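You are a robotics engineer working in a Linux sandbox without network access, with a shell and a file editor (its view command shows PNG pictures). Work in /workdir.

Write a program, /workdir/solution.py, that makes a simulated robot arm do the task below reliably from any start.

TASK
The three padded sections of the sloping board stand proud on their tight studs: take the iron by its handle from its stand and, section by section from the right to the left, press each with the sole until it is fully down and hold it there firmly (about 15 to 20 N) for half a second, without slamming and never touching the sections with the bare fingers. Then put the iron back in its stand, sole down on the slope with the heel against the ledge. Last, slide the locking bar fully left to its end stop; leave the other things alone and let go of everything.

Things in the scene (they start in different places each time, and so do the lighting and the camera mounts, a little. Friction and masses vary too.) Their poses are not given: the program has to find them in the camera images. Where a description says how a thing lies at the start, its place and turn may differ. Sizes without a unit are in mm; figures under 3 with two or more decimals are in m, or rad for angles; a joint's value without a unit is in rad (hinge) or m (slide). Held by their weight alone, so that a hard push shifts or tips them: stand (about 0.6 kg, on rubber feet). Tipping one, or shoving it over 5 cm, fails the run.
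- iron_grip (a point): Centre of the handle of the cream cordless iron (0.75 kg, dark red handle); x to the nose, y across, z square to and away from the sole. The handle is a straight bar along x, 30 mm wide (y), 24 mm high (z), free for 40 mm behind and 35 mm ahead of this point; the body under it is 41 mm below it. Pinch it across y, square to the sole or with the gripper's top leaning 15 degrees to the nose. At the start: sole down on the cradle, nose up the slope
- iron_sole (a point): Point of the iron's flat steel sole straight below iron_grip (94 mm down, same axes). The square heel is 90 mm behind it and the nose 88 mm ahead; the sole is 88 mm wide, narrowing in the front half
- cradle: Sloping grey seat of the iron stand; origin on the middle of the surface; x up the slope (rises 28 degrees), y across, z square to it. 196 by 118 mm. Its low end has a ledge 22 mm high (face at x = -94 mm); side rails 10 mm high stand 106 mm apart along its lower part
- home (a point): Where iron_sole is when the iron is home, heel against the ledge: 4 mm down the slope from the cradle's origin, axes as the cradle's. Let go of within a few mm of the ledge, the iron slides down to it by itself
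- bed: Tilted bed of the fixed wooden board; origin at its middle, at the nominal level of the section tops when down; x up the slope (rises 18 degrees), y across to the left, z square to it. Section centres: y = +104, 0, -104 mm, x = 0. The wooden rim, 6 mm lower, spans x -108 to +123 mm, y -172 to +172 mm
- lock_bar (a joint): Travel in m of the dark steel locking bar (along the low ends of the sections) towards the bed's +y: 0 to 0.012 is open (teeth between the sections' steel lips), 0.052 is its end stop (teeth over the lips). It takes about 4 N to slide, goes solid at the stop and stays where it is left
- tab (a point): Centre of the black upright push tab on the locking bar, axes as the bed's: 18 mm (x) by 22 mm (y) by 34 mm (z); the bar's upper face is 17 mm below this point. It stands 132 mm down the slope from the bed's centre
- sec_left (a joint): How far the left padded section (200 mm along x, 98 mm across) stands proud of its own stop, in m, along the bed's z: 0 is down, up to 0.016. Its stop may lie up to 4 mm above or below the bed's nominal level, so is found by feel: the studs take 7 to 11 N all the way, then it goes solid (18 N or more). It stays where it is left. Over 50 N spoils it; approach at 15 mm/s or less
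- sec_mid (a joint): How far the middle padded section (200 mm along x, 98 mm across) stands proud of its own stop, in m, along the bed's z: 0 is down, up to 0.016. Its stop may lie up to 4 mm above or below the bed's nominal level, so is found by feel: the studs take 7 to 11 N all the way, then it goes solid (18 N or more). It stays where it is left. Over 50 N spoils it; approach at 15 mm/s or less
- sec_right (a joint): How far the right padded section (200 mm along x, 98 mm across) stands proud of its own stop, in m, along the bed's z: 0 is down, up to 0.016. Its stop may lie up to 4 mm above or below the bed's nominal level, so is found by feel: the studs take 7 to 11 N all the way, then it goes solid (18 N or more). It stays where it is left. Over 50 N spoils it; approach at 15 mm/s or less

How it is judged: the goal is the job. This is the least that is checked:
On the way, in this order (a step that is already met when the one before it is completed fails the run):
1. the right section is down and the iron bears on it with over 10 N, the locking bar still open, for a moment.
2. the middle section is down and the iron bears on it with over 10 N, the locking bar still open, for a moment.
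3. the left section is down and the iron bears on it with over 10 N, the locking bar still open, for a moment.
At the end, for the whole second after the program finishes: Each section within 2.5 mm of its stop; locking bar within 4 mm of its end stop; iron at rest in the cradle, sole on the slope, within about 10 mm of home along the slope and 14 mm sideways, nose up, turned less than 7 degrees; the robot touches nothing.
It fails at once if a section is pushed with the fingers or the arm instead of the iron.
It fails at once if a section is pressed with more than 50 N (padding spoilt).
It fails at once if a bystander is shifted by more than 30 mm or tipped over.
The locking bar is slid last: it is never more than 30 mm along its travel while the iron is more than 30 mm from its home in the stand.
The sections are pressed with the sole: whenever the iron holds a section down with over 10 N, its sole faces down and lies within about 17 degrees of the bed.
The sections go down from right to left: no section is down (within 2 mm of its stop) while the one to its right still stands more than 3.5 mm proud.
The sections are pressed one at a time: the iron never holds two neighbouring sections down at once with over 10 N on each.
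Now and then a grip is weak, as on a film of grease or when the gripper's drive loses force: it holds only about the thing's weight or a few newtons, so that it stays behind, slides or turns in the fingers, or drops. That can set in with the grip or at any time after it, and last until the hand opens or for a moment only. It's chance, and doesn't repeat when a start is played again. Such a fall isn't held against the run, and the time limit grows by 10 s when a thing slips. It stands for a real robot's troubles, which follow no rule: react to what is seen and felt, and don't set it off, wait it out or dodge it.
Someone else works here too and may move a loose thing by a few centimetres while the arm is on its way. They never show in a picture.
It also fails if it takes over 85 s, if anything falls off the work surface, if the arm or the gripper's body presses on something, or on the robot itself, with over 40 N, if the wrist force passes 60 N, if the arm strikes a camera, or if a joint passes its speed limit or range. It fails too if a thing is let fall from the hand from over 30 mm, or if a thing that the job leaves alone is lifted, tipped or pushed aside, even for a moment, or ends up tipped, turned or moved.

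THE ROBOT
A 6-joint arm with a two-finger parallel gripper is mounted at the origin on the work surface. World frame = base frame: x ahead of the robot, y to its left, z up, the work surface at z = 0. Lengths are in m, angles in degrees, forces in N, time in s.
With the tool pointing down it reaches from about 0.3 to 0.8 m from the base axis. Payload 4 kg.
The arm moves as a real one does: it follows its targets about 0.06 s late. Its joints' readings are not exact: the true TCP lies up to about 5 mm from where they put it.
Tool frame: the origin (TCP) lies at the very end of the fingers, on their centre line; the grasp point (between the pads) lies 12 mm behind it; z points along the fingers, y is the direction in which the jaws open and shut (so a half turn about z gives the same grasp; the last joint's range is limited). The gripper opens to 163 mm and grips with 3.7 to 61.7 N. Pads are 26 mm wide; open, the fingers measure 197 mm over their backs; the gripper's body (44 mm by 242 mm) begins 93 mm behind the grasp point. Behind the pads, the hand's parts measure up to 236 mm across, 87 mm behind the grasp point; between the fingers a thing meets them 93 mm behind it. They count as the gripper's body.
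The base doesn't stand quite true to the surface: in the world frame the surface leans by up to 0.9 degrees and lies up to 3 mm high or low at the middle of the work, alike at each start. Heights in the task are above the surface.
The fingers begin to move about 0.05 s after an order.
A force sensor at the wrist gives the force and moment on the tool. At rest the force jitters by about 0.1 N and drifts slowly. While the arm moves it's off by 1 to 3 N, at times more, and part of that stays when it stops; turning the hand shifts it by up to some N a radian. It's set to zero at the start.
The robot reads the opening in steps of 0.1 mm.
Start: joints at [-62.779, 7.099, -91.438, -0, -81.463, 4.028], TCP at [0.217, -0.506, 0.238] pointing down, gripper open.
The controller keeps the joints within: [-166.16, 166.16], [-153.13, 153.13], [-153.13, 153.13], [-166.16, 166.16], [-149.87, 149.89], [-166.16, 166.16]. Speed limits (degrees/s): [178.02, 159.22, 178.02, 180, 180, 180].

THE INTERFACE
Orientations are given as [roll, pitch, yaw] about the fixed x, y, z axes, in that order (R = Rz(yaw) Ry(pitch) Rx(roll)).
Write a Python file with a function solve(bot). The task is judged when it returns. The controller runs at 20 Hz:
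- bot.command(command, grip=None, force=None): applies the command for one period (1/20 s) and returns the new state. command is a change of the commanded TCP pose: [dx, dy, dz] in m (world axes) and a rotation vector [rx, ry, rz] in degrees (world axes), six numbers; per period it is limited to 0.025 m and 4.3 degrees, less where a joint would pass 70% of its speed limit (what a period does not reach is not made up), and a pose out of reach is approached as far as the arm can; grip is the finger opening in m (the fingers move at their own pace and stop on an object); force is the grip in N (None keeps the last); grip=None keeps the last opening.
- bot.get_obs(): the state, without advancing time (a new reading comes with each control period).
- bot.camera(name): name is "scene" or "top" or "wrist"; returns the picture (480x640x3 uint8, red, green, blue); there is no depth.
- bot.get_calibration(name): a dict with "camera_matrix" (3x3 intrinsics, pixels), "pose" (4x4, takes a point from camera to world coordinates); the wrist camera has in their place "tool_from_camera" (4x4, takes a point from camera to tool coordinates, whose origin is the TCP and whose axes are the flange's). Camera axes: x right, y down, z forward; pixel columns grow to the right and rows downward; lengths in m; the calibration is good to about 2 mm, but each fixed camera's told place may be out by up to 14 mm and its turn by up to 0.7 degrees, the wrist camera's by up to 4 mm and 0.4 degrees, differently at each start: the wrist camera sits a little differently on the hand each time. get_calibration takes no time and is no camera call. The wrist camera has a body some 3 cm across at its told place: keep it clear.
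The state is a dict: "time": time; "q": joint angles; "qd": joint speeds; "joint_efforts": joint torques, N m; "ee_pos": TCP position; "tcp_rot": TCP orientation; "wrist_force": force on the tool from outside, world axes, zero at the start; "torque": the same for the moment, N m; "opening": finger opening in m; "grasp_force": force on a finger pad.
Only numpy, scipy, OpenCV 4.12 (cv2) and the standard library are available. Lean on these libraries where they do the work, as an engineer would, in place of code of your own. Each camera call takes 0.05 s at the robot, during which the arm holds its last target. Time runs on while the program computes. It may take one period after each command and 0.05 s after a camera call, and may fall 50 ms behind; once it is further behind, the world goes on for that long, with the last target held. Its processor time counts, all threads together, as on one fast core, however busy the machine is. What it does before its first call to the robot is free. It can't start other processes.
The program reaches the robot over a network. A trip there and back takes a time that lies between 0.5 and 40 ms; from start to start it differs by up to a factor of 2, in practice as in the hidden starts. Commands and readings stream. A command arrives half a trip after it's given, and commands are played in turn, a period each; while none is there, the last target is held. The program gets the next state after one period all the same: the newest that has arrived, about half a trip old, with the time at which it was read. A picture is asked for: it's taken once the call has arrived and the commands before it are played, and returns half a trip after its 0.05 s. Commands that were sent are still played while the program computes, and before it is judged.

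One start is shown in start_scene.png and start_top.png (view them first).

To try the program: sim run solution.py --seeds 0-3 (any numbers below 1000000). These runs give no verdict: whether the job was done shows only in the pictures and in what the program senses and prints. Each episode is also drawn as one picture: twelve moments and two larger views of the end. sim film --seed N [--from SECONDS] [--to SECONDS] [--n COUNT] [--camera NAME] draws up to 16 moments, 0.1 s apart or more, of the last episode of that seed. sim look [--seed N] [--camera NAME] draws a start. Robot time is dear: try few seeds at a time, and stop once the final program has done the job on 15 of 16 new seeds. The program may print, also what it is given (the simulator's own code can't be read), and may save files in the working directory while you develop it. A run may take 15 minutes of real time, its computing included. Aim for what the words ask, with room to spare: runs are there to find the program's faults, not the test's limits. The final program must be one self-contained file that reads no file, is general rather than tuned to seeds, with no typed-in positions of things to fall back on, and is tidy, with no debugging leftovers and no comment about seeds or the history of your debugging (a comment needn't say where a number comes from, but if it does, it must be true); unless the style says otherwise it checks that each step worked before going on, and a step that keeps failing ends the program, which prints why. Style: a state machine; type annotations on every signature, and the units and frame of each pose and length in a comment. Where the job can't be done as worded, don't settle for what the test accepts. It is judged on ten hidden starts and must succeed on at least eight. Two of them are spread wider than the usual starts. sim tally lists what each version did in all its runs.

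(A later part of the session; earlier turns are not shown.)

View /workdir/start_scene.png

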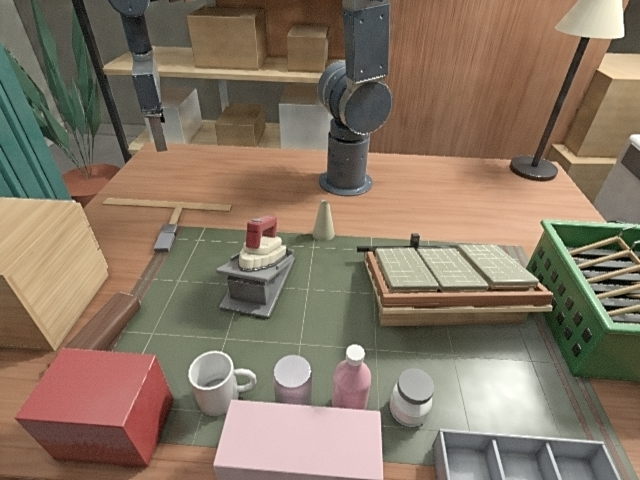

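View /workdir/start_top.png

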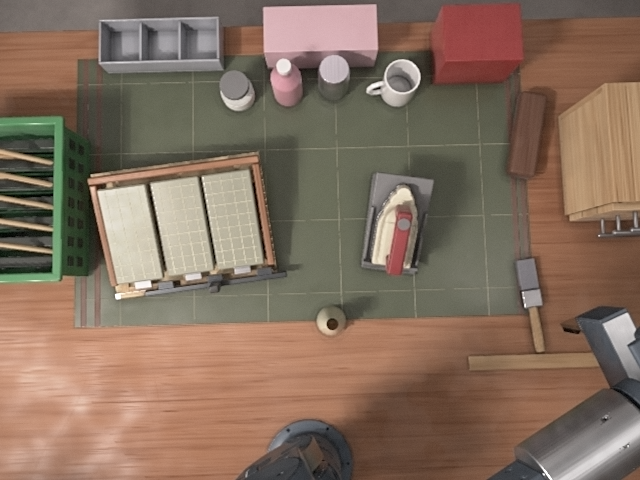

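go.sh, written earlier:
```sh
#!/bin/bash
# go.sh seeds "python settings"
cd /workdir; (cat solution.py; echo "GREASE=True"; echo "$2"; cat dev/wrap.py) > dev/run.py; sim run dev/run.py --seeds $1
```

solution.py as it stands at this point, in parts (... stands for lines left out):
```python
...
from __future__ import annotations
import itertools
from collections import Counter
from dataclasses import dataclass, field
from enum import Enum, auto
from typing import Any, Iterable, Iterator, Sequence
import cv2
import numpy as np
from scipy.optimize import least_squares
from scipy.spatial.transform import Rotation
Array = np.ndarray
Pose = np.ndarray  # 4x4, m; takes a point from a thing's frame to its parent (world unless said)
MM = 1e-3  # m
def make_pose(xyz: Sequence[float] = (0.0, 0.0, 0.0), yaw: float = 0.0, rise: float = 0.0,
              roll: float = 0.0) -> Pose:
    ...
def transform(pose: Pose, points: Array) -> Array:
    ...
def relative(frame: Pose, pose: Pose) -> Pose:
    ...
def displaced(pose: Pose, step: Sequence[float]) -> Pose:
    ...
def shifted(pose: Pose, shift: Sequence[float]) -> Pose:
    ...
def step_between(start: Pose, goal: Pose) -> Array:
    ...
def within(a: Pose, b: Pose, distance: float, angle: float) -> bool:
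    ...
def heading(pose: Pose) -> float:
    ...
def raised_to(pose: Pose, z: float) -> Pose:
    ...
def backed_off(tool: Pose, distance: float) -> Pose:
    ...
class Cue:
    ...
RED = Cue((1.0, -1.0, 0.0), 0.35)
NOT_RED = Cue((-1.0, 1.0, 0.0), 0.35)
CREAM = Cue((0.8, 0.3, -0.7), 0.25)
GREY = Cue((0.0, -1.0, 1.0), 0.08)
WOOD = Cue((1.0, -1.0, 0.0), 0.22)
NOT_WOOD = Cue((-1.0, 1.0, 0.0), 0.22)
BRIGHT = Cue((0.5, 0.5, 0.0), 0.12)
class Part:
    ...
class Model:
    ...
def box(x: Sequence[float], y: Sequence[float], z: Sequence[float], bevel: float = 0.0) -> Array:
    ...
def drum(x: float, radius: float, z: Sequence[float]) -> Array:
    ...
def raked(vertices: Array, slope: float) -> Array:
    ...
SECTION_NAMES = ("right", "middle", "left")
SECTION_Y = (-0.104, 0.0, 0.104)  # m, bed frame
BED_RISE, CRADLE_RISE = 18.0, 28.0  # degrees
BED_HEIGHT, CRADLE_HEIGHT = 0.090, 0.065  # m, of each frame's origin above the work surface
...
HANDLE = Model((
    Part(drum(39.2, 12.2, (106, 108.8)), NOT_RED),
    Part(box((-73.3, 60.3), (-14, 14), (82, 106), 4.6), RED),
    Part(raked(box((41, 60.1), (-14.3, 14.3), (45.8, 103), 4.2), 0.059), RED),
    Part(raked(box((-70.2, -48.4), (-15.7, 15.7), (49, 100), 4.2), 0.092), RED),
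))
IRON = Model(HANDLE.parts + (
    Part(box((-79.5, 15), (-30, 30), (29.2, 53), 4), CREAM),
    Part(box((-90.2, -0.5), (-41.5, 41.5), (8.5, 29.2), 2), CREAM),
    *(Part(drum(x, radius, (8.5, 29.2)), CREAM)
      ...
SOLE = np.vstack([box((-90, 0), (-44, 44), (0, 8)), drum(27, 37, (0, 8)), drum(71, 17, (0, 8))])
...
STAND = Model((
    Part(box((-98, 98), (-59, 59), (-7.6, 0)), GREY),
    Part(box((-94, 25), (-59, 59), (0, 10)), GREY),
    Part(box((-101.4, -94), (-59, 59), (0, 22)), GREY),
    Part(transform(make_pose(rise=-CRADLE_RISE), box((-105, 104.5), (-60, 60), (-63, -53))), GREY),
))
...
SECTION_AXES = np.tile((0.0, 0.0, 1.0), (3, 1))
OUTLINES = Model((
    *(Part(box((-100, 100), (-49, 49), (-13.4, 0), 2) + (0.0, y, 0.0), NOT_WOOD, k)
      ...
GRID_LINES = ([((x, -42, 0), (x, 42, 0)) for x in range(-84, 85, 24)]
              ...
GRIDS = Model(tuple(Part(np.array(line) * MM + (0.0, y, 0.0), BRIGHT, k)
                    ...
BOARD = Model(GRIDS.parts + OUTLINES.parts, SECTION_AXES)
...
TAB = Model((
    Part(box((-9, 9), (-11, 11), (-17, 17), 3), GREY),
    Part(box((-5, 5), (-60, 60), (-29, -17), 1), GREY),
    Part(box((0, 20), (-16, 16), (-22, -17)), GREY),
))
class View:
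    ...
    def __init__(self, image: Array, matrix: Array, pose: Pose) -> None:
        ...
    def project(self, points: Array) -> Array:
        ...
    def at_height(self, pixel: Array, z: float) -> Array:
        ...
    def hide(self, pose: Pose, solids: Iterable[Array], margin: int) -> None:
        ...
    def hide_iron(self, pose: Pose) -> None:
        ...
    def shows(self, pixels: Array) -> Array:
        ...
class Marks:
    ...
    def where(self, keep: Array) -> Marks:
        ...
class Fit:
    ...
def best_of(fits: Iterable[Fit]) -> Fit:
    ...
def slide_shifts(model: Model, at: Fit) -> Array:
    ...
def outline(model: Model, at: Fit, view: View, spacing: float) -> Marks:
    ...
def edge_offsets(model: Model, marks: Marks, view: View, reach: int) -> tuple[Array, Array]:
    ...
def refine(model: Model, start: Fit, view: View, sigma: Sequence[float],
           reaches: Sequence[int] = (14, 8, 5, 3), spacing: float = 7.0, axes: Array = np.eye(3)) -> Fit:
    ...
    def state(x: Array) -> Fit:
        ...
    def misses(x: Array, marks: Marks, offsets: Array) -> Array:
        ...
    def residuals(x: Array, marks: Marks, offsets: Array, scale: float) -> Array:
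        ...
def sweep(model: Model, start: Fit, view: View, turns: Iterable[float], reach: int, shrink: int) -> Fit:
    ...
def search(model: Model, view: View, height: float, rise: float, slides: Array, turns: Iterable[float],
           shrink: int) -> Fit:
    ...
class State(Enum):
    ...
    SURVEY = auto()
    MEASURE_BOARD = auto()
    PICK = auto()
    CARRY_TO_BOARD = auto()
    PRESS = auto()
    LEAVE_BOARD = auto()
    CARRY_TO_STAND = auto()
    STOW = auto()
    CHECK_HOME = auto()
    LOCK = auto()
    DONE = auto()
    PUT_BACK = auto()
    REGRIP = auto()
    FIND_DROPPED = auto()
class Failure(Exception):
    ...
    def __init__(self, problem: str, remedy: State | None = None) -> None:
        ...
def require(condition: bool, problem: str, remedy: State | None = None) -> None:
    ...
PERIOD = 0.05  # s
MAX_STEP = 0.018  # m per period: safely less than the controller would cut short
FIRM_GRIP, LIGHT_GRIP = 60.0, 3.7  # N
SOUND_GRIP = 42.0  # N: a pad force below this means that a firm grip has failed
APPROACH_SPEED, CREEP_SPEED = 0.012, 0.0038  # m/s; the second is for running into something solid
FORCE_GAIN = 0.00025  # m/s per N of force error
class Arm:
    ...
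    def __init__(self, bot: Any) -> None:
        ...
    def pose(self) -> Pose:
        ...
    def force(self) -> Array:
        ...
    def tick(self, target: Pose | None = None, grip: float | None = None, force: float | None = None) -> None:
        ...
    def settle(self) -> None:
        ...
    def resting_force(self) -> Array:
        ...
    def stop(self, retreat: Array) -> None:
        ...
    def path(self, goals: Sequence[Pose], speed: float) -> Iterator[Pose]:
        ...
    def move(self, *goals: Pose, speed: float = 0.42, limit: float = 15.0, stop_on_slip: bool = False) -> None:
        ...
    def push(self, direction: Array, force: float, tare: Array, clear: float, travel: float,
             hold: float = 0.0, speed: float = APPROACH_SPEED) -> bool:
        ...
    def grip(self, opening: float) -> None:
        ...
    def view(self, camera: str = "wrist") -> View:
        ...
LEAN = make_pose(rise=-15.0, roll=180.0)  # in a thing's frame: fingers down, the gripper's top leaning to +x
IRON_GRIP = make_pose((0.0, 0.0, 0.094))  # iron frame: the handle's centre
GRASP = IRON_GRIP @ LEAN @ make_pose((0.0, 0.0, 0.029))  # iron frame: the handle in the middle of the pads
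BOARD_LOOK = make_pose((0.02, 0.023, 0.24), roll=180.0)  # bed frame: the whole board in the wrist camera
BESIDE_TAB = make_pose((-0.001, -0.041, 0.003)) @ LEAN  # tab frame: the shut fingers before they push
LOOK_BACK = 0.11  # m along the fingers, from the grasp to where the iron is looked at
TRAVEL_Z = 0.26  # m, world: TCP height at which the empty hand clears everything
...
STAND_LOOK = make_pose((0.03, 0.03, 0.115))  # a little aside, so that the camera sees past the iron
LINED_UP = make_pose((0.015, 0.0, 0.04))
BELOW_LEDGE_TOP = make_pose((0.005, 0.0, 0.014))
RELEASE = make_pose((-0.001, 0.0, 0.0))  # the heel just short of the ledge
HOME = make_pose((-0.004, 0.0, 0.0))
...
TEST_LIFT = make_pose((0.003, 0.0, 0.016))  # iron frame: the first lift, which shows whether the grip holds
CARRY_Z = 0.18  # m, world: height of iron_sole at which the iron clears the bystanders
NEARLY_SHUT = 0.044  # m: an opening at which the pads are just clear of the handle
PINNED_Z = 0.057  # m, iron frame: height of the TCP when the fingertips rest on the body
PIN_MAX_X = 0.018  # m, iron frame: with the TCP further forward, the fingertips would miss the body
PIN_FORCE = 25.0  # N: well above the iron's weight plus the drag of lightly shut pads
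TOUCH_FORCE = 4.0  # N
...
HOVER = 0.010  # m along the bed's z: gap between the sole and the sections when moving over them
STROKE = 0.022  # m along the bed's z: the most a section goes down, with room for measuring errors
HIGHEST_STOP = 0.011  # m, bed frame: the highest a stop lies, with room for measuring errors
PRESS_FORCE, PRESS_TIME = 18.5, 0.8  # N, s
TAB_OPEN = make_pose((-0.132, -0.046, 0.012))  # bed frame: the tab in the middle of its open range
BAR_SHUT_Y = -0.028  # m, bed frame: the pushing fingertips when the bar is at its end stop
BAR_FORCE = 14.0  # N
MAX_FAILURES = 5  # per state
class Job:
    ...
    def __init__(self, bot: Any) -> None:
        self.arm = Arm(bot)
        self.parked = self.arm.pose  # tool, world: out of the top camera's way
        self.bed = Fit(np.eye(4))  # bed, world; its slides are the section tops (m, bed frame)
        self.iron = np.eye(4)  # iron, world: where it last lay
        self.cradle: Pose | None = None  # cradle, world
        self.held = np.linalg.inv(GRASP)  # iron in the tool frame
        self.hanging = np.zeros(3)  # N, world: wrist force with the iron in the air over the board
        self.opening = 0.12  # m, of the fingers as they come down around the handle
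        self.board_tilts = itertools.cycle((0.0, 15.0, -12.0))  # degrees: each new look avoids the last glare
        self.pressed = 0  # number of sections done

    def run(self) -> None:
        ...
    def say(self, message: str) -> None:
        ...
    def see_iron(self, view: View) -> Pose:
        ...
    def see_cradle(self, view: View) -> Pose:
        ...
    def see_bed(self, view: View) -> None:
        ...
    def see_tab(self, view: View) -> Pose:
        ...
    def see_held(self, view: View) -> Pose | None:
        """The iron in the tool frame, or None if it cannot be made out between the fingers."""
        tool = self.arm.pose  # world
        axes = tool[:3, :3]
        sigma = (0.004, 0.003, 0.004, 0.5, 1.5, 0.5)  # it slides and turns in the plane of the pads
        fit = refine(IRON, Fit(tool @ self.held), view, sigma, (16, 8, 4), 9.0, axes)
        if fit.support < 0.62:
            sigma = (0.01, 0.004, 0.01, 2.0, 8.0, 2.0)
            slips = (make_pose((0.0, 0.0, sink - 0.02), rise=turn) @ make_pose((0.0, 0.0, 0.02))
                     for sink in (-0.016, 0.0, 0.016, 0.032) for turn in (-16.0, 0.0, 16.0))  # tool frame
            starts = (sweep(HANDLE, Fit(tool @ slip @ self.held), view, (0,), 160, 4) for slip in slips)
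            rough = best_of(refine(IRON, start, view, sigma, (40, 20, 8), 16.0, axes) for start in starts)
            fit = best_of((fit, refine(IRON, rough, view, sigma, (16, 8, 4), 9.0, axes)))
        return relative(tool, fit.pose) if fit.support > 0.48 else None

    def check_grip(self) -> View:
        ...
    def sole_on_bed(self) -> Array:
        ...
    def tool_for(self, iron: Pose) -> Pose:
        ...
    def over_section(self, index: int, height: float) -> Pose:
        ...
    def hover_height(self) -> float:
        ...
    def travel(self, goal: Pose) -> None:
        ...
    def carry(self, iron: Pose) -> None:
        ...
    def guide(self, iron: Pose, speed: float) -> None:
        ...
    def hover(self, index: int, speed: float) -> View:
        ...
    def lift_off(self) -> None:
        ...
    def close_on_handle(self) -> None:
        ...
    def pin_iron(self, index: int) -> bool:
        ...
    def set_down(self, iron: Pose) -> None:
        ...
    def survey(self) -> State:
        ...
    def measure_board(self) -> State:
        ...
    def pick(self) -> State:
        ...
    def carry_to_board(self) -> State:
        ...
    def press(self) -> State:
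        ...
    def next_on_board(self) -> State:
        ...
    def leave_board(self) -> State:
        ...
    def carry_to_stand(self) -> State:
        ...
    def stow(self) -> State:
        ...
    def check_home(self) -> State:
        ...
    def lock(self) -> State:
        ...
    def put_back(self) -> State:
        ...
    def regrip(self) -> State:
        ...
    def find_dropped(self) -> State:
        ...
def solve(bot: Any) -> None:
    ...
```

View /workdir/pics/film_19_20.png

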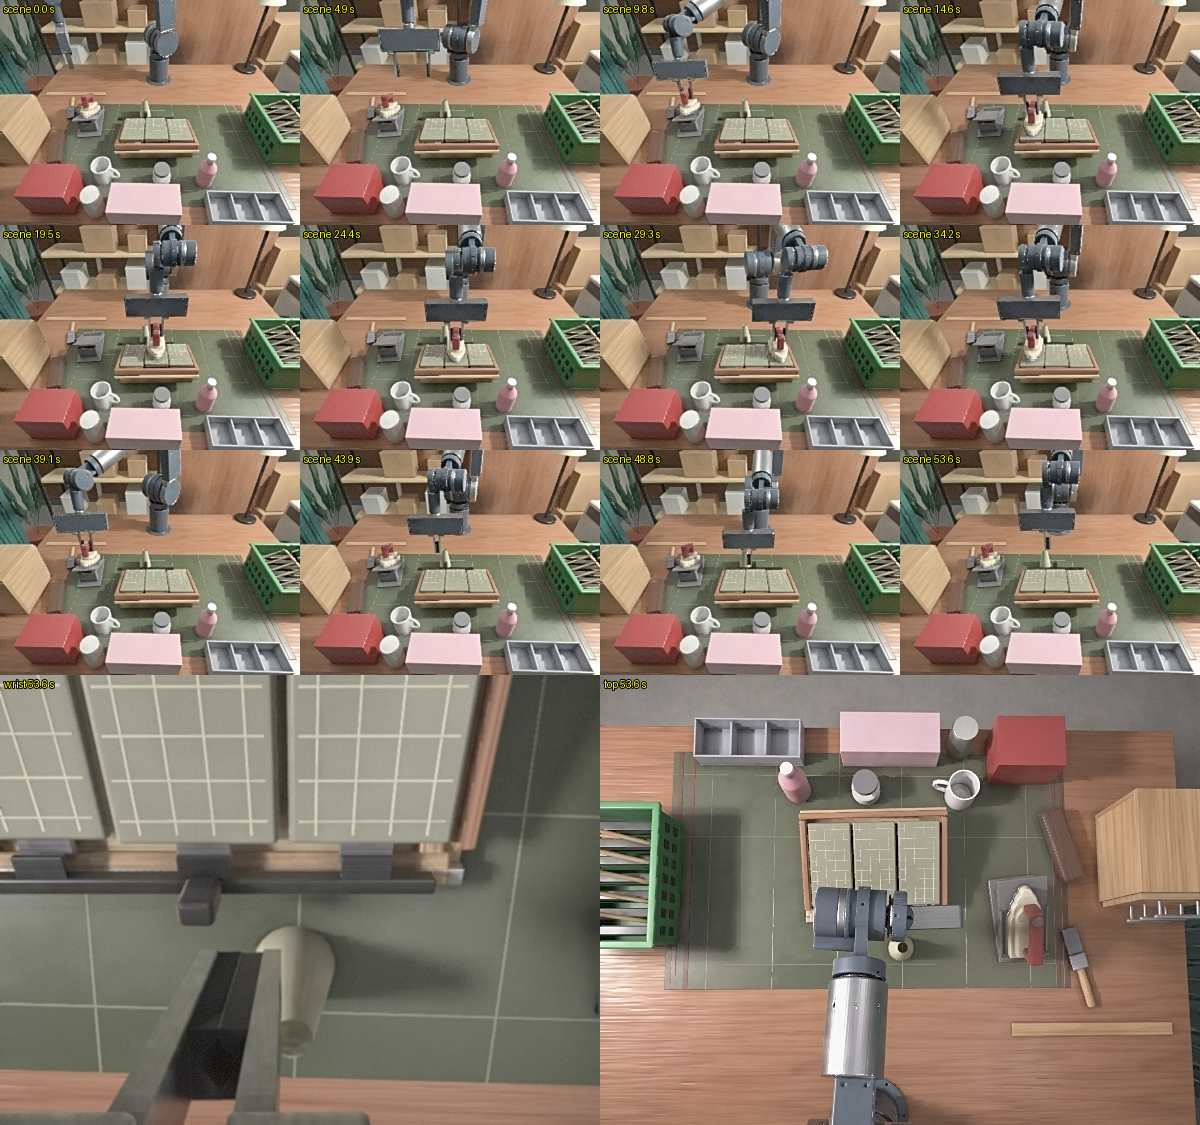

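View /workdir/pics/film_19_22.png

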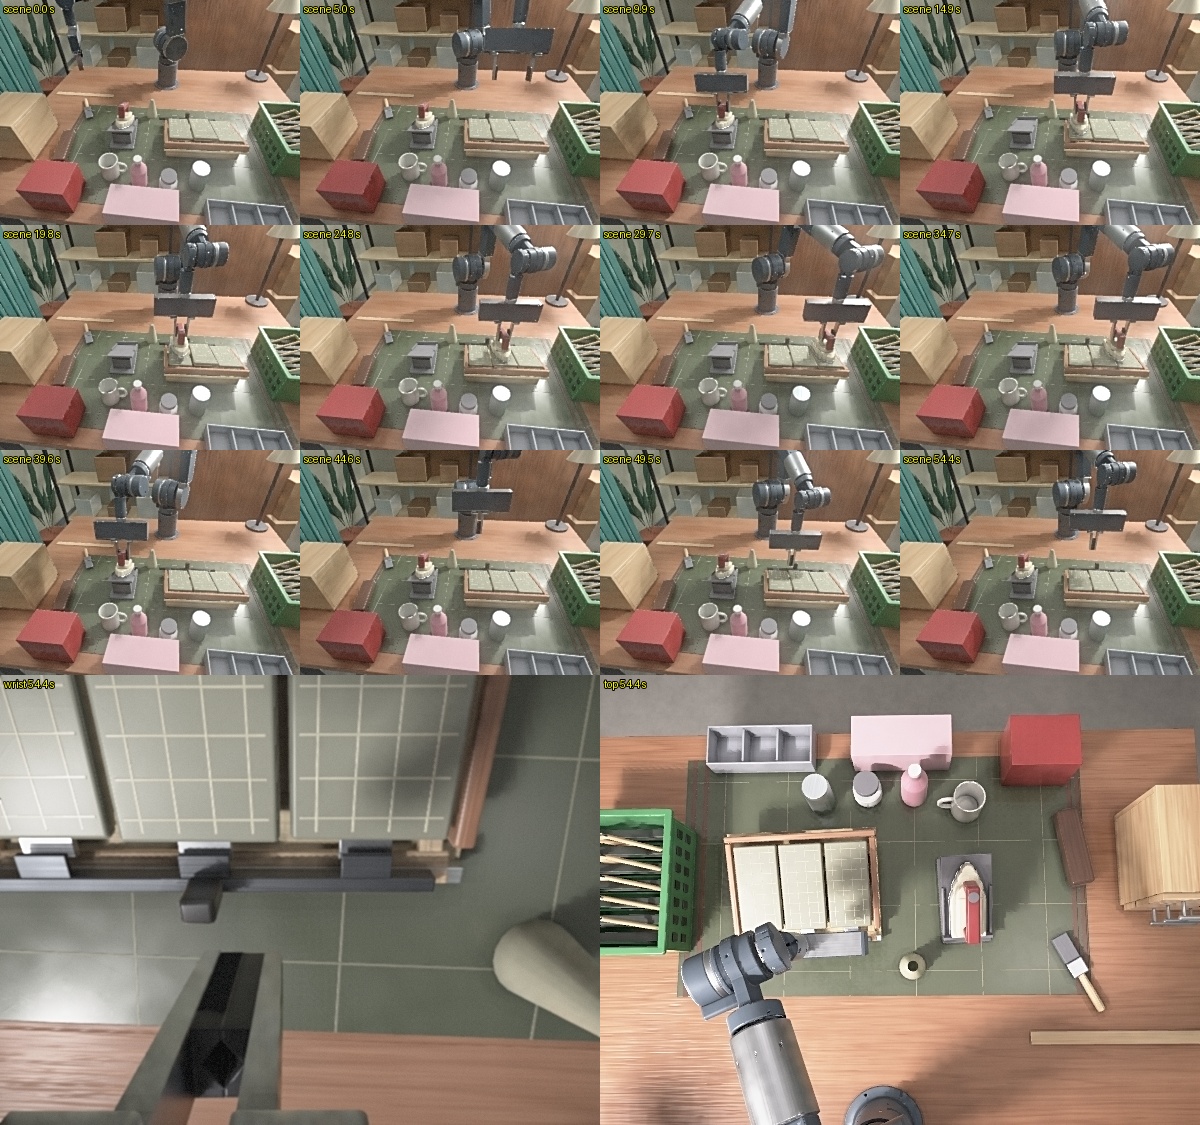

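```bash
cd /workdir; python3 - <<'E'
s=open('solution.py').read()
def rep(a,b):
    global s
    assert s.count(a)==1,(s.count(a),a);s=s.replace(a,b)
rep('''            fit = best_of((fit, refine(IRON, rough, view, sigma, (16, 8, 4), 9.0, axes)))
        return relative(tool, fit.pose) if fit.support > 0.48 else None
''','''            slipped = refine(IRON, rough, view, sigma, (16, 8, 4), 9.0, axes)
            if slipped.support > max(fit.support + 0.08, 0.5):  # glare alone lowers both alike
                fit = slipped
        return relative(tool, fit.pose) if fit.support > 0.35 else None
''')
rep("# degrees: each new look avoids the last glare","# degrees: a new look gets a new angle")
open('solution.py','w').write(s)
E
dev/go.sh 22 "VERBOSE=1" | grep -v '>>'
```

```text
seed 22: ran (54.14 s, 1.18 s of it while the program computed)
  peaks (forces smoothed over 0.04 s; joint_speed as a share of its limit): {'wrist_N': 12.74, 'joint_speed': 0.39}
  printed:
       0.1 survey [555.1 173.8  90. ][  2. -18.  -0.] 0.44 [ 526.4 -206.4   65. ][  0. -28.   0.]
       4.4 bed [549.  181.9  90. ][  2.9 -17.9   0.4][ 8.2 12.5  3.5] sup 0.78/2
       6.9 iron [ 529.  -195.3   63.9][  3.4 -28.1   0.6] sup 0.90/2
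       6.9 JUMP iron [ 1.8 11.1 -2.2][ 3.  -0.2  2.2]
       8.2 iron [ 528.5 -195.8   62.4][  3.5 -28.1   0.4] sup 0.83/2
       9.8 held [-1.4  0.1 -2.1][-0.2 -0.2  0. ] sup 0.76/1
       10.3 held [-3.3 -0.  -2.1][ 0.   0.9 -0. ] sup 0.81/1
       12.3 held [-3.5 -0.  -3.2][ 0.   0.4 -0.1] sup 0.63/14
       13.4 held [-3.2  0.3 -2.5][-0.4  0.5 -0. ] sup 0.74/1
       13.4 bed [548.  182.6  90.3][  2.8 -17.8   0.5][ 8.7 13.2  3.5] sup 0.99/1
       18.7 push 18.5 ok=True 4.7s peak 19.9 last 16.1..19.9 [   0.5 -104.5   -1.4][ 0.  -0.1 -0. ]
       18.7 held [-1.5  0.3 -2.7][-0.5 -0.6  0. ] sup 0.71/1
     18.7 s  right section solid after 10 mm, held with 20 N
       19.6 held [-3.3  0.1 -2.5][-0.3  0.6 -0.1] sup 0.76/1
       20.8 held [-3.1  0.2 -2.6][-0.3  0.4 -0. ] sup 0.69/1
       20.8 bed [548.6 182.3  90.4][  2.8 -17.7   0.5][-0.7 12.5  4. ] sup 0.99/1
       26.7 push 18.5 ok=True 5.5s peak 19.3 last 19.0..19.3 [ 0.5 -0.5  1. ][ 0.  -0.1 -0. ]
       26.8 held [-1.   0.2 -2.9][-0.5 -0.9 -0.1] sup 0.66/1
     26.8 s  middle section solid after 12 mm, held with 19 N
       27.3 held [-3.2  0.2 -2.4][-0.3  0.5 -0. ] sup 0.66/1
       28.5 held [-2.6  0.2 -2. ][-0.2  0.5  0. ] sup 0.65/1
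       28.5 bed [549.3 181.9  90.6][  2.8 -17.6   0.5][-0.9  1.8  3.7] sup 1.00/1
       33.2 push 18.5 ok=True 4.2s peak 18.3 last 17.4..18.3 [  0.5 103.5  -4.2][ 0.  -0.1  0. ]
       33.3 held [-0.7  0.1 -1.9][-0.4 -0.6 -0.1] sup 0.63/1
     33.3 s  left section solid after 8 mm, held with 18 N
       33.8 held [-2.7  0.2 -1.7][-0.1  0.6  0.1] sup 0.63/1
       35.6 held [-3.3  0.2 -2.5][-0.3  0.5  0. ] sup 0.75/1
       37.4 held [-3.1  0.1 -3.1][0.2 0.4 0. ] sup 0.77/1
       37.4 stand [ 531.8 -194.7   64. ][  3.6 -27.9   0.4] sup 1.00/1
       38.5 held [-3.4 -0.2 -1.9][ 0.1  0.9 -0.1] sup 0.77/1
       38.5 stand [ 531.7 -195.4   62.9][  3.5 -27.8   0.3] sup 1.00/1
       41.1 push 4.0 ok=True 1.3s peak 4.0 last -0.0..4.0 [ 3.6 -0.5  1.2][ 0.  -0.1  0. ]
       42.9 iron [ 528.5 -196.4   64. ][  3.4 -28.1   0.7] sup 0.88/2
       42.9 stand [ 531.1 -195.2   64.1][  3.5 -27.6   0.3] sup 1.00/1
     42.9 s  iron in its stand, 2 mm from home
       42.9 HOME offset [ 1.6 -1.   1.1][-0.2 -0.5  0.4] LOCK
       45.4 bed [547.8 183.3  90.6][  2.9 -17.7   0.4][-0.7  2.  -4.2] sup 1.00/1
       45.4 tab [-132.   -50.6   13.8][ 0.  0. -0.] sup 0.50/6
       51.8 push 14.0 ok=True 5.0s peak 12.1 last 4.0..12.1 [-132.5  -27.4   17.5]
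     52.8 s  locking bar solid at its end stop
     52.8 s  done
       min support {'iron': 0.83, 'held': 0.63, 'stand': 1.0, 'bed': 0.78} q range [ 62.8  30.8 124.6   9.   83.9  30.4]
       saved /workdir/data/run_2160590.pkl
seed 22 drawn, picture: /workdir/pics/film_20_22.png
1 run
```

```bash
cd /workdir; md5sum solution.py; sim run solution.py --seeds 100-103 | tee f1.txt; sim run solution.py --seeds 104-107 | tee f2.txt
```

```text
cdc9013ef7820915dc0b7a2c6f6674e2  solution.py
seed 100: ran (58.31 s, 2.83 s of it while the program computed)
  peaks (forces smoothed over 0.04 s; joint_speed as a share of its limit): {'wrist_N': 16.54, 'joint_speed': 0.46}
  printed:
     20.2 s  right section solid after 13 mm, held with 18 N
     28.4 s  middle section solid after 14 mm, held with 18 N
     36.1 s  left section solid after 11 mm, held with 18 N
     46.7 s  iron in its stand, 1 mm from home
     57.0 s  locking bar solid at its end stop
     57.0 s  done
seed 101: ran (54.92 s, 1.01 s of it while the program computed)
  peaks (forces smoothed over 0.04 s; joint_speed as a share of its limit): {'wrist_N': 13.17, 'joint_speed': 0.34}
  printed:
     17.7 s  right section solid after 8 mm, held with 18 N
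     26.0 s  middle section solid after 12 mm, held with 19 N
     34.3 s  left section solid after 14 mm, held with 18 N
     43.8 s  iron in its stand, 1 mm from home
     53.6 s  locking bar solid at its end stop
     53.6 s  done
seed 102: ran (56.53 s, 2.02 s of it while the program computed)
  peaks (forces smoothed over 0.04 s; joint_speed as a share of its limit): {'wrist_N': 14.39, 'joint_speed': 0.34}
  printed:
     19.0 s  right section solid after 12 mm, held with 20 N
     27.4 s  middle section solid after 14 mm, held with 20 N
     34.9 s  left section solid after 10 mm, held with 19 N
     45.0 s  iron in its stand, 1 mm from home
     55.2 s  locking bar solid at its end stop
     55.2 s  done
seed 103: ran (56.04 s, 1.0 s of it while the program computed)
  peaks (forces smoothed over 0.04 s; joint_speed as a share of its limit): {'wrist_N': 17.03, 'joint_speed': 0.31}
  printed:
     18.9 s  right section solid after 16 mm, held with 18 N
     26.6 s  middle section solid after 12 mm, held with 20 N
     35.0 s  left section solid after 14 mm, held with 19 N
     44.5 s  iron in its stand, 1 mm from home
     54.7 s  locking bar solid at its end stop
     54.7 s  done
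seed 100 drawn, picture: /workdir/pics/film_24_100.png
seed 101 drawn, picture: /workdir/pics/film_24_101.png
seed 102 drawn, picture: /workdir/pics/film_24_102.png
seed 103 drawn, picture: /workdir/pics/film_24_103.png
4 run
seed 104: ran (56.71 s, 1.14 s of it while the program computed)
  peaks (forces smoothed over 0.04 s; joint_speed as a share of its limit): {'wrist_N': 13.17, 'joint_speed': 0.35}
  printed:
     19.6 s  right section solid after 15 mm, held with 19 N
     28.2 s  middle section solid after 15 mm, held with 19 N
     35.9 s  left section solid after 12 mm, held with 18 N
     45.6 s  iron in its stand, 0 mm from home
     55.4 s  locking bar solid at its end stop
     55.4 s  done
seed 105: ran (64.26 s, 0.92 s of it while the program computed)
  peaks (forces smoothed over 0.04 s; joint_speed as a share of its limit): {'wrist_N': 22.98, 'joint_speed': 0.38}
  printed:
     13.3 s  PRESS: the grip gave way
     26.0 s  right section solid after 2 mm, held with 18 N
     33.2 s  middle section solid after 10 mm, held with 18 N
     41.7 s  left section solid after 15 mm, held with 18 N
     51.8 s  iron in its stand, 2 mm from home
     62.9 s  locking bar solid at its end stop
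     62.9 s  done
seed 106: ran (53.27 s, 1.01 s of it while the program computed)
  peaks (forces smoothed over 0.04 s; joint_speed as a share of its limit): {'wrist_N': 13.48, 'joint_speed': 0.3}
  printed:
     17.2 s  right section solid after 9 mm, held with 18 N
     26.2 s  middle section solid after 16 mm, held with 19 N
     32.8 s  left section solid after 8 mm, held with 19 N
     42.2 s  iron in its stand, 2 mm from home
     51.9 s  locking bar solid at its end stop
     51.9 s  done
seed 107: ran (50.43 s, 0.99 s of it while the program computed)
  peaks (forces smoothed over 0.04 s; joint_speed as a share of its limit): {'wrist_N': 17.79, 'joint_speed': 0.32}
  printed:
     16.9 s  right section solid after 8 mm, held with 19 N
     23.5 s  middle section solid after 7 mm, held with 20 N
     30.1 s  left section solid after 9 mm, held with 20 N
     39.6 s  iron in its stand, 0 mm from home
     49.1 s  locking bar solid at its end stop
     49.1 s  done
seed 104 drawn, picture: /workdir/pics/film_28_104.png
seed 105 drawn, picture: /workdir/pics/film_28_105.png
seed 106 drawn, picture: /workdir/pics/film_28_106.png
seed 107 drawn, picture: /workdir/pics/film_28_107.png
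4 run
```

```bash
cd /workdir; sim run solution.py --seeds 108-111 | tee f3.txt; sim run solution.py --seeds 112-115 | tee f4.txt
```

```text
seed 108: ran (57.04 s, 0.98 s of it while the program computed)
  peaks (forces smoothed over 0.04 s; joint_speed as a share of its limit): {'wrist_N': 17.24, 'joint_speed': 0.4}
  printed:
     19.7 s  right section solid after 9 mm, held with 20 N
     27.7 s  middle section solid after 12 mm, held with 19 N
     35.5 s  left section solid after 13 mm, held with 18 N
     45.5 s  iron in its stand, 1 mm from home
     55.7 s  locking bar solid at its end stop
     55.7 s  done
seed 109: ran (57.52 s, 1.01 s of it while the program computed)
  peaks (forces smoothed over 0.04 s; joint_speed as a share of its limit): {'wrist_N': 13.4, 'joint_speed': 0.39}
  printed:
     19.3 s  right section solid after 10 mm, held with 18 N
     27.0 s  middle section solid after 14 mm, held with 20 N
     34.5 s  left section solid after 12 mm, held with 18 N
     44.6 s  iron in its stand, 1 mm from home
     56.2 s  locking bar solid at its end stop
     56.2 s  done
seed 110: ran (55.11 s, 1.77 s of it while the program computed)
  peaks (forces smoothed over 0.04 s; joint_speed as a share of its limit): {'wrist_N': 13.28, 'joint_speed': 0.41}
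  printed:
     19.0 s  right section solid after 14 mm, held with 18 N
     25.7 s  middle section solid after 9 mm, held with 18 N
     33.0 s  left section solid after 11 mm, held with 18 N
     43.5 s  iron in its stand, 1 mm from home
     53.8 s  locking bar solid at its end stop
     53.8 s  done
seed 111: ran (64.08 s, 1.05 s of it while the program computed)
  peaks (forces smoothed over 0.04 s; joint_speed as a share of its limit): {'wrist_N': 21.07, 'joint_speed': 0.39}
  printed:
      9.6 s  PICK: the grip gave way
     15.2 s  PRESS: the grip gave way
     28.1 s  right section solid after 1 mm, held with 18 N
     35.0 s  middle section solid after 9 mm, held with 20 N
     43.2 s  left section solid after 14 mm, held with 18 N
     52.8 s  iron in its stand, 2 mm from home
     62.8 s  locking bar solid at its end stop
     62.8 s  done
seed 108 drawn, picture: /workdir/pics/film_32_108.png
seed 109 drawn, picture: /workdir/pics/film_32_109.png
seed 110 drawn, picture: /workdir/pics/film_32_110.png
seed 111 drawn, picture: /workdir/pics/film_32_111.png
4 run
seed 112: ran (66.85 s, 1.05 s of it while the program computed)
  peaks (forces smoothed over 0.04 s; joint_speed as a share of its limit): {'wrist_N': 12.81, 'joint_speed': 0.4}
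  printed:
     10.8 s  PICK: the grip gave way
     26.5 s  right section solid after 15 mm, held with 18 N
     35.7 s  middle section solid after 17 mm, held with 19 N
     44.4 s  left section solid after 15 mm, held with 17 N
     54.5 s  iron in its stand, 1 mm from home
     65.5 s  locking bar solid at its end stop
     65.5 s  done
seed 113: ran (53.68 s, 1.81 s of it while the program computed)
  peaks (forces smoothed over 0.04 s; joint_speed as a share of its limit): {'wrist_N': 12.94, 'joint_speed': 0.34}
  printed:
     17.5 s  right section solid after 9 mm, held with 18 N
     24.5 s  middle section solid after 10 mm, held with 18 N
     32.3 s  left section solid after 13 mm, held with 18 N
     42.6 s  iron in its stand, 0 mm from home
     52.3 s  locking bar solid at its end stop
     52.3 s  done
seed 114: ran (55.34 s, 0.99 s of it while the program computed)
  peaks (forces smoothed over 0.04 s; joint_speed as a share of its limit): {'wrist_N': 13.21, 'joint_speed': 0.33}
  printed:
     19.3 s  right section solid after 9 mm, held with 19 N
     27.2 s  middle section solid after 12 mm, held with 19 N
     33.5 s  left section solid after 7 mm, held with 18 N
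     43.6 s  iron in its stand, 2 mm from home
     54.0 s  locking bar solid at its end stop
     54.0 s  done
seed 115: ran (53.78 s, 0.97 s of it while the program computed)
  peaks (forces smoothed over 0.04 s; joint_speed as a share of its limit): {'wrist_N': 16.95, 'joint_speed': 0.37}
  printed:
     18.6 s  right section solid after 8 mm, held with 18 N
     25.9 s  middle section solid after 12 mm, held with 20 N
     32.8 s  left section solid after 9 mm, held with 20 N
     42.8 s  iron in its stand, 0 mm from home
     52.5 s  locking bar solid at its end stop
     52.5 s  done
seed 112 drawn, picture: /workdir/pics/film_36_112.png
seed 113 drawn, picture: /workdir/pics/film_36_113.png
seed 114 drawn, picture: /workdir/pics/film_36_114.png
seed 115 drawn, picture: /workdir/pics/film_36_115.png
4 run
```

```bash
cd /workdir; for s in $(seq 100 115); do sim look --seed $s --camera top; done > looks2.txt; python3 -c "
import cv2,glob,numpy as np
L=[l.split()[-1] for l in open('looks2.txt')];A=[];B=[]
for s,l in zip(range(100,116),L):
    f=cv2.imread(glob.glob(f'pics/film_*_{s}.png')[0]);w=f[675:,:600];t=f[675:,600:]
    st=cv2.resize(cv2.imread(l),t.shape[1::-1],interpolation=cv2.INTER_AREA)
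    g0,g1=[cv2.cvtColor(x,cv2.COLOR_BGR2GRAY) for x in (st,t)]
    o=cv2.resize(np.dstack([g1,g1,g0])[:380],None,fx=.8,fy=.8,interpolation=cv2.INTER_AREA);cv2.putText(o,str(s),(5,20),0,.7,(0,255,255),2);A.append(o)
    w=cv2.resize(w[90:300],None,fx=.8,fy=.8);cv2.putText(w,str(s),(5,20),0,.7,(0,255,255),2);B.append(w)
for X,n in((A,'m1.png'),(B,'m2.png')): cv2.imwrite(n,np.vstack([np.hstack(X[i:i+4]) for i in range(0,16,4)]))
"; sim tally; md5sum solution.py
```

View /workdir/m1.png

View /workdir/m2.png

```text
versions 1-3: 3 runs
version 4, dev/run.py: 1 runs, on seeds 1; peak wrist force 13 N, highest fall 0 mm, largest shift of a thing to be left alone 0 mm
version 5, dev/run.py: 4 runs, on seeds 2-5; peak wrist force 40 N, highest fall 0 mm, largest shift of a thing to be left alone 0 mm
version 6, dev/run.py: 1 runs, on seeds 4; peak wrist force 16 N, highest fall 0 mm, largest shift of a thing to be left alone 0 mm
version 7, dev/run.py: 1 runs, on seeds 6; peak wrist force 16 N, highest fall 12 mm, largest shift of a thing to be left alone 0 mm
version 8, dev/run.py: 1 runs, on seeds 7; peak wrist force 23 N, highest fall 8 mm, largest shift of a thing to be left alone 0 mm
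version 9, dev/run.py: 1 runs, on seeds 10; peak wrist force 22 N, highest fall 131 mm, largest shift of a thing to be left alone 0 mm
version 10, dev/run.py: 1 runs, on seeds 8; peak wrist force 16 N, highest fall 57 mm, largest shift of a thing to be left alone 0 mm
version 11, dev/run.py: 1 runs, on seeds 11; peak wrist force 12 N, highest fall 25 mm, largest shift of a thing to be left alone 0 mm
version 12, dev/run.py: 1 runs, on seeds 12; peak wrist force 14 N, highest fall 57 mm, largest shift of a thing to be left alone 0 mm
version 13, solution.py: 4 runs, on seeds 20-23; peak wrist force 14 N, highest fall 0 mm, largest shift of a thing to be left alone 0 mm
version 14, dev/run.py: 1 runs, on seeds 22; peak wrist force 13 N, highest fall 0 mm, largest shift of a thing to be left alone 0 mm
version 15, solution.py as it stands: 16 runs, on seeds 100-115; peak wrist force 23 N, highest fall 0 mm, largest shift of a thing to be left alone 0 mm
cdc9013ef7820915dc0b7a2c6f6674e2  solution.py
```

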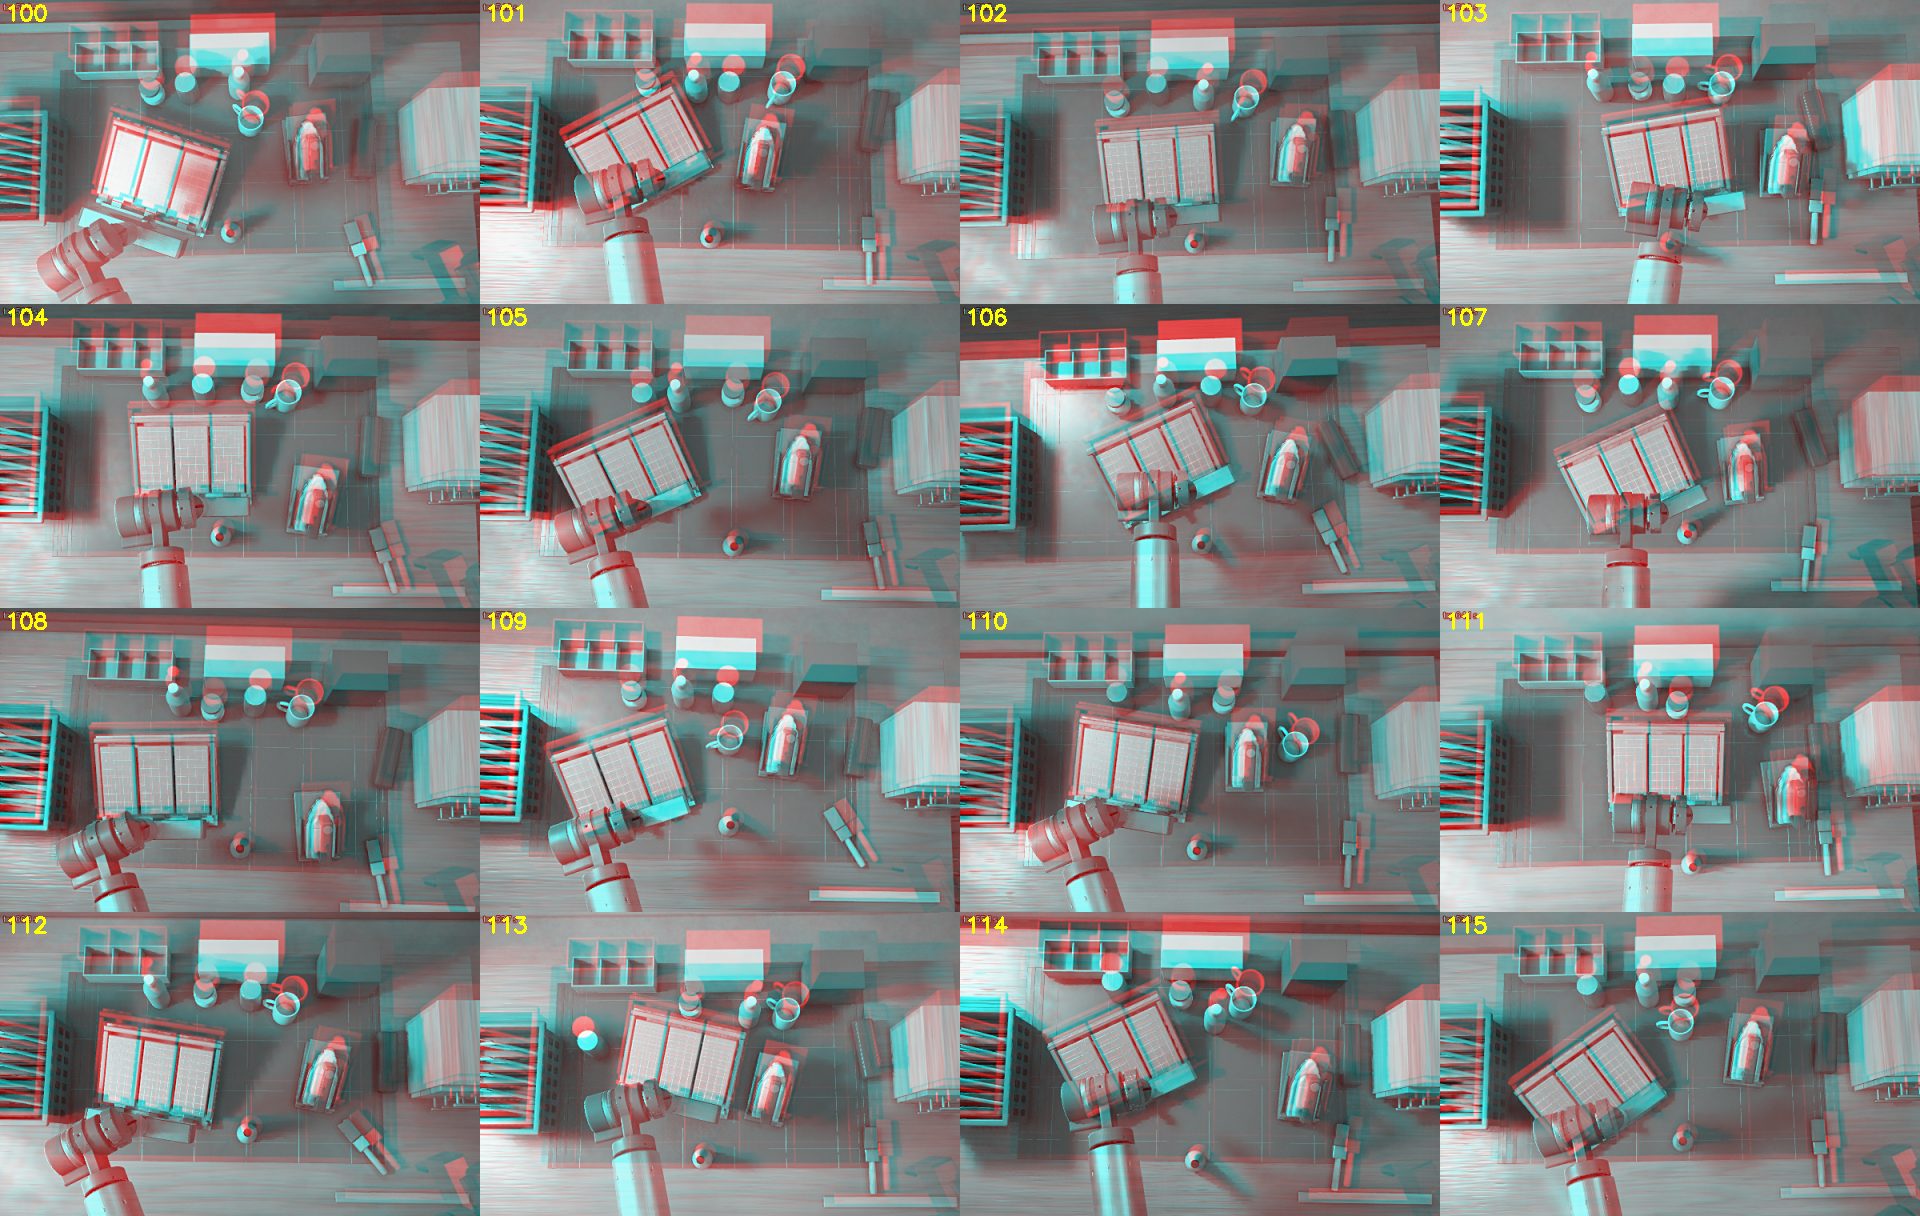

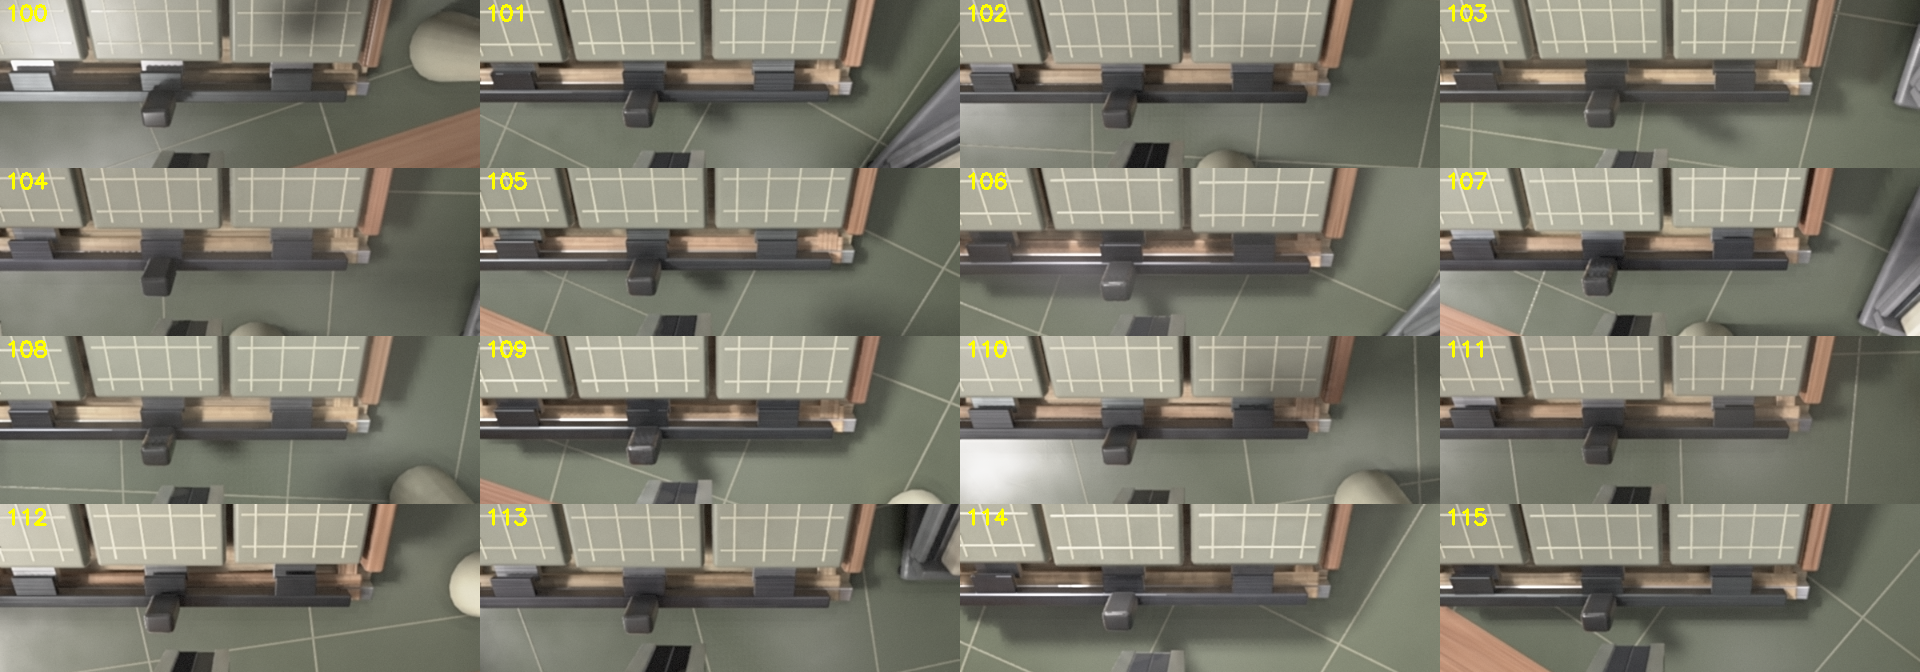

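```bash
cd /workdir && md5sum solution.py && python3 -m py_compile solution.py && echo compiled && sim tally | tail -40
```

```text
cdc9013ef7820915dc0b7a2c6f6674e2  solution.py
compiled
versions 1-3: 3 runs
version 4, dev/run.py: 1 runs, on seeds 1; peak wrist force 13 N, highest fall 0 mm, largest shift of a thing to be left alone 0 mm
version 5, dev/run.py: 4 runs, on seeds 2-5; peak wrist force 40 N, highest fall 0 mm, largest shift of a thing to be left alone 0 mm
version 6, dev/run.py: 1 runs, on seeds 4; peak wrist force 16 N, highest fall 0 mm, largest shift of a thing to be left alone 0 mm
version 7, dev/run.py: 1 runs, on seeds 6; peak wrist force 16 N, highest fall 12 mm, largest shift of a thing to be left alone 0 mm
version 8, dev/run.py: 1 runs, on seeds 7; peak wrist force 23 N, highest fall 8 mm, largest shift of a thing to be left alone 0 mm
version 9, dev/run.py: 1 runs, on seeds 10; peak wrist force 22 N, highest fall 131 mm, largest shift of a thing to be left alone 0 mm
version 10, dev/run.py: 1 runs, on seeds 8; peak wrist force 16 N, highest fall 57 mm, largest shift of a thing to be left alone 0 mm
version 11, dev/run.py: 1 runs, on seeds 11; peak wrist force 12 N, highest fall 25 mm, largest shift of a thing to be left alone 0 mm
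version 12, dev/run.py: 1 runs, on seeds 12; peak wrist force 14 N, highest fall 57 mm, largest shift of a thing to be left alone 0 mm
version 13, solution.py: 4 runs, on seeds 20-23; peak wrist force 14 N, highest fall 0 mm, largest shift of a thing to be left alone 0 mm
version 14, dev/run.py: 1 runs, on seeds 22; peak wrist force 13 N, highest fall 0 mm, largest shift of a thing to be left alone 0 mm
version 15, solution.py as it stands: 16 runs, on seeds 100-115; peak wrist force 23 N, highest fall 0 mm, largest shift of a thing to be left alone 0 mm
```

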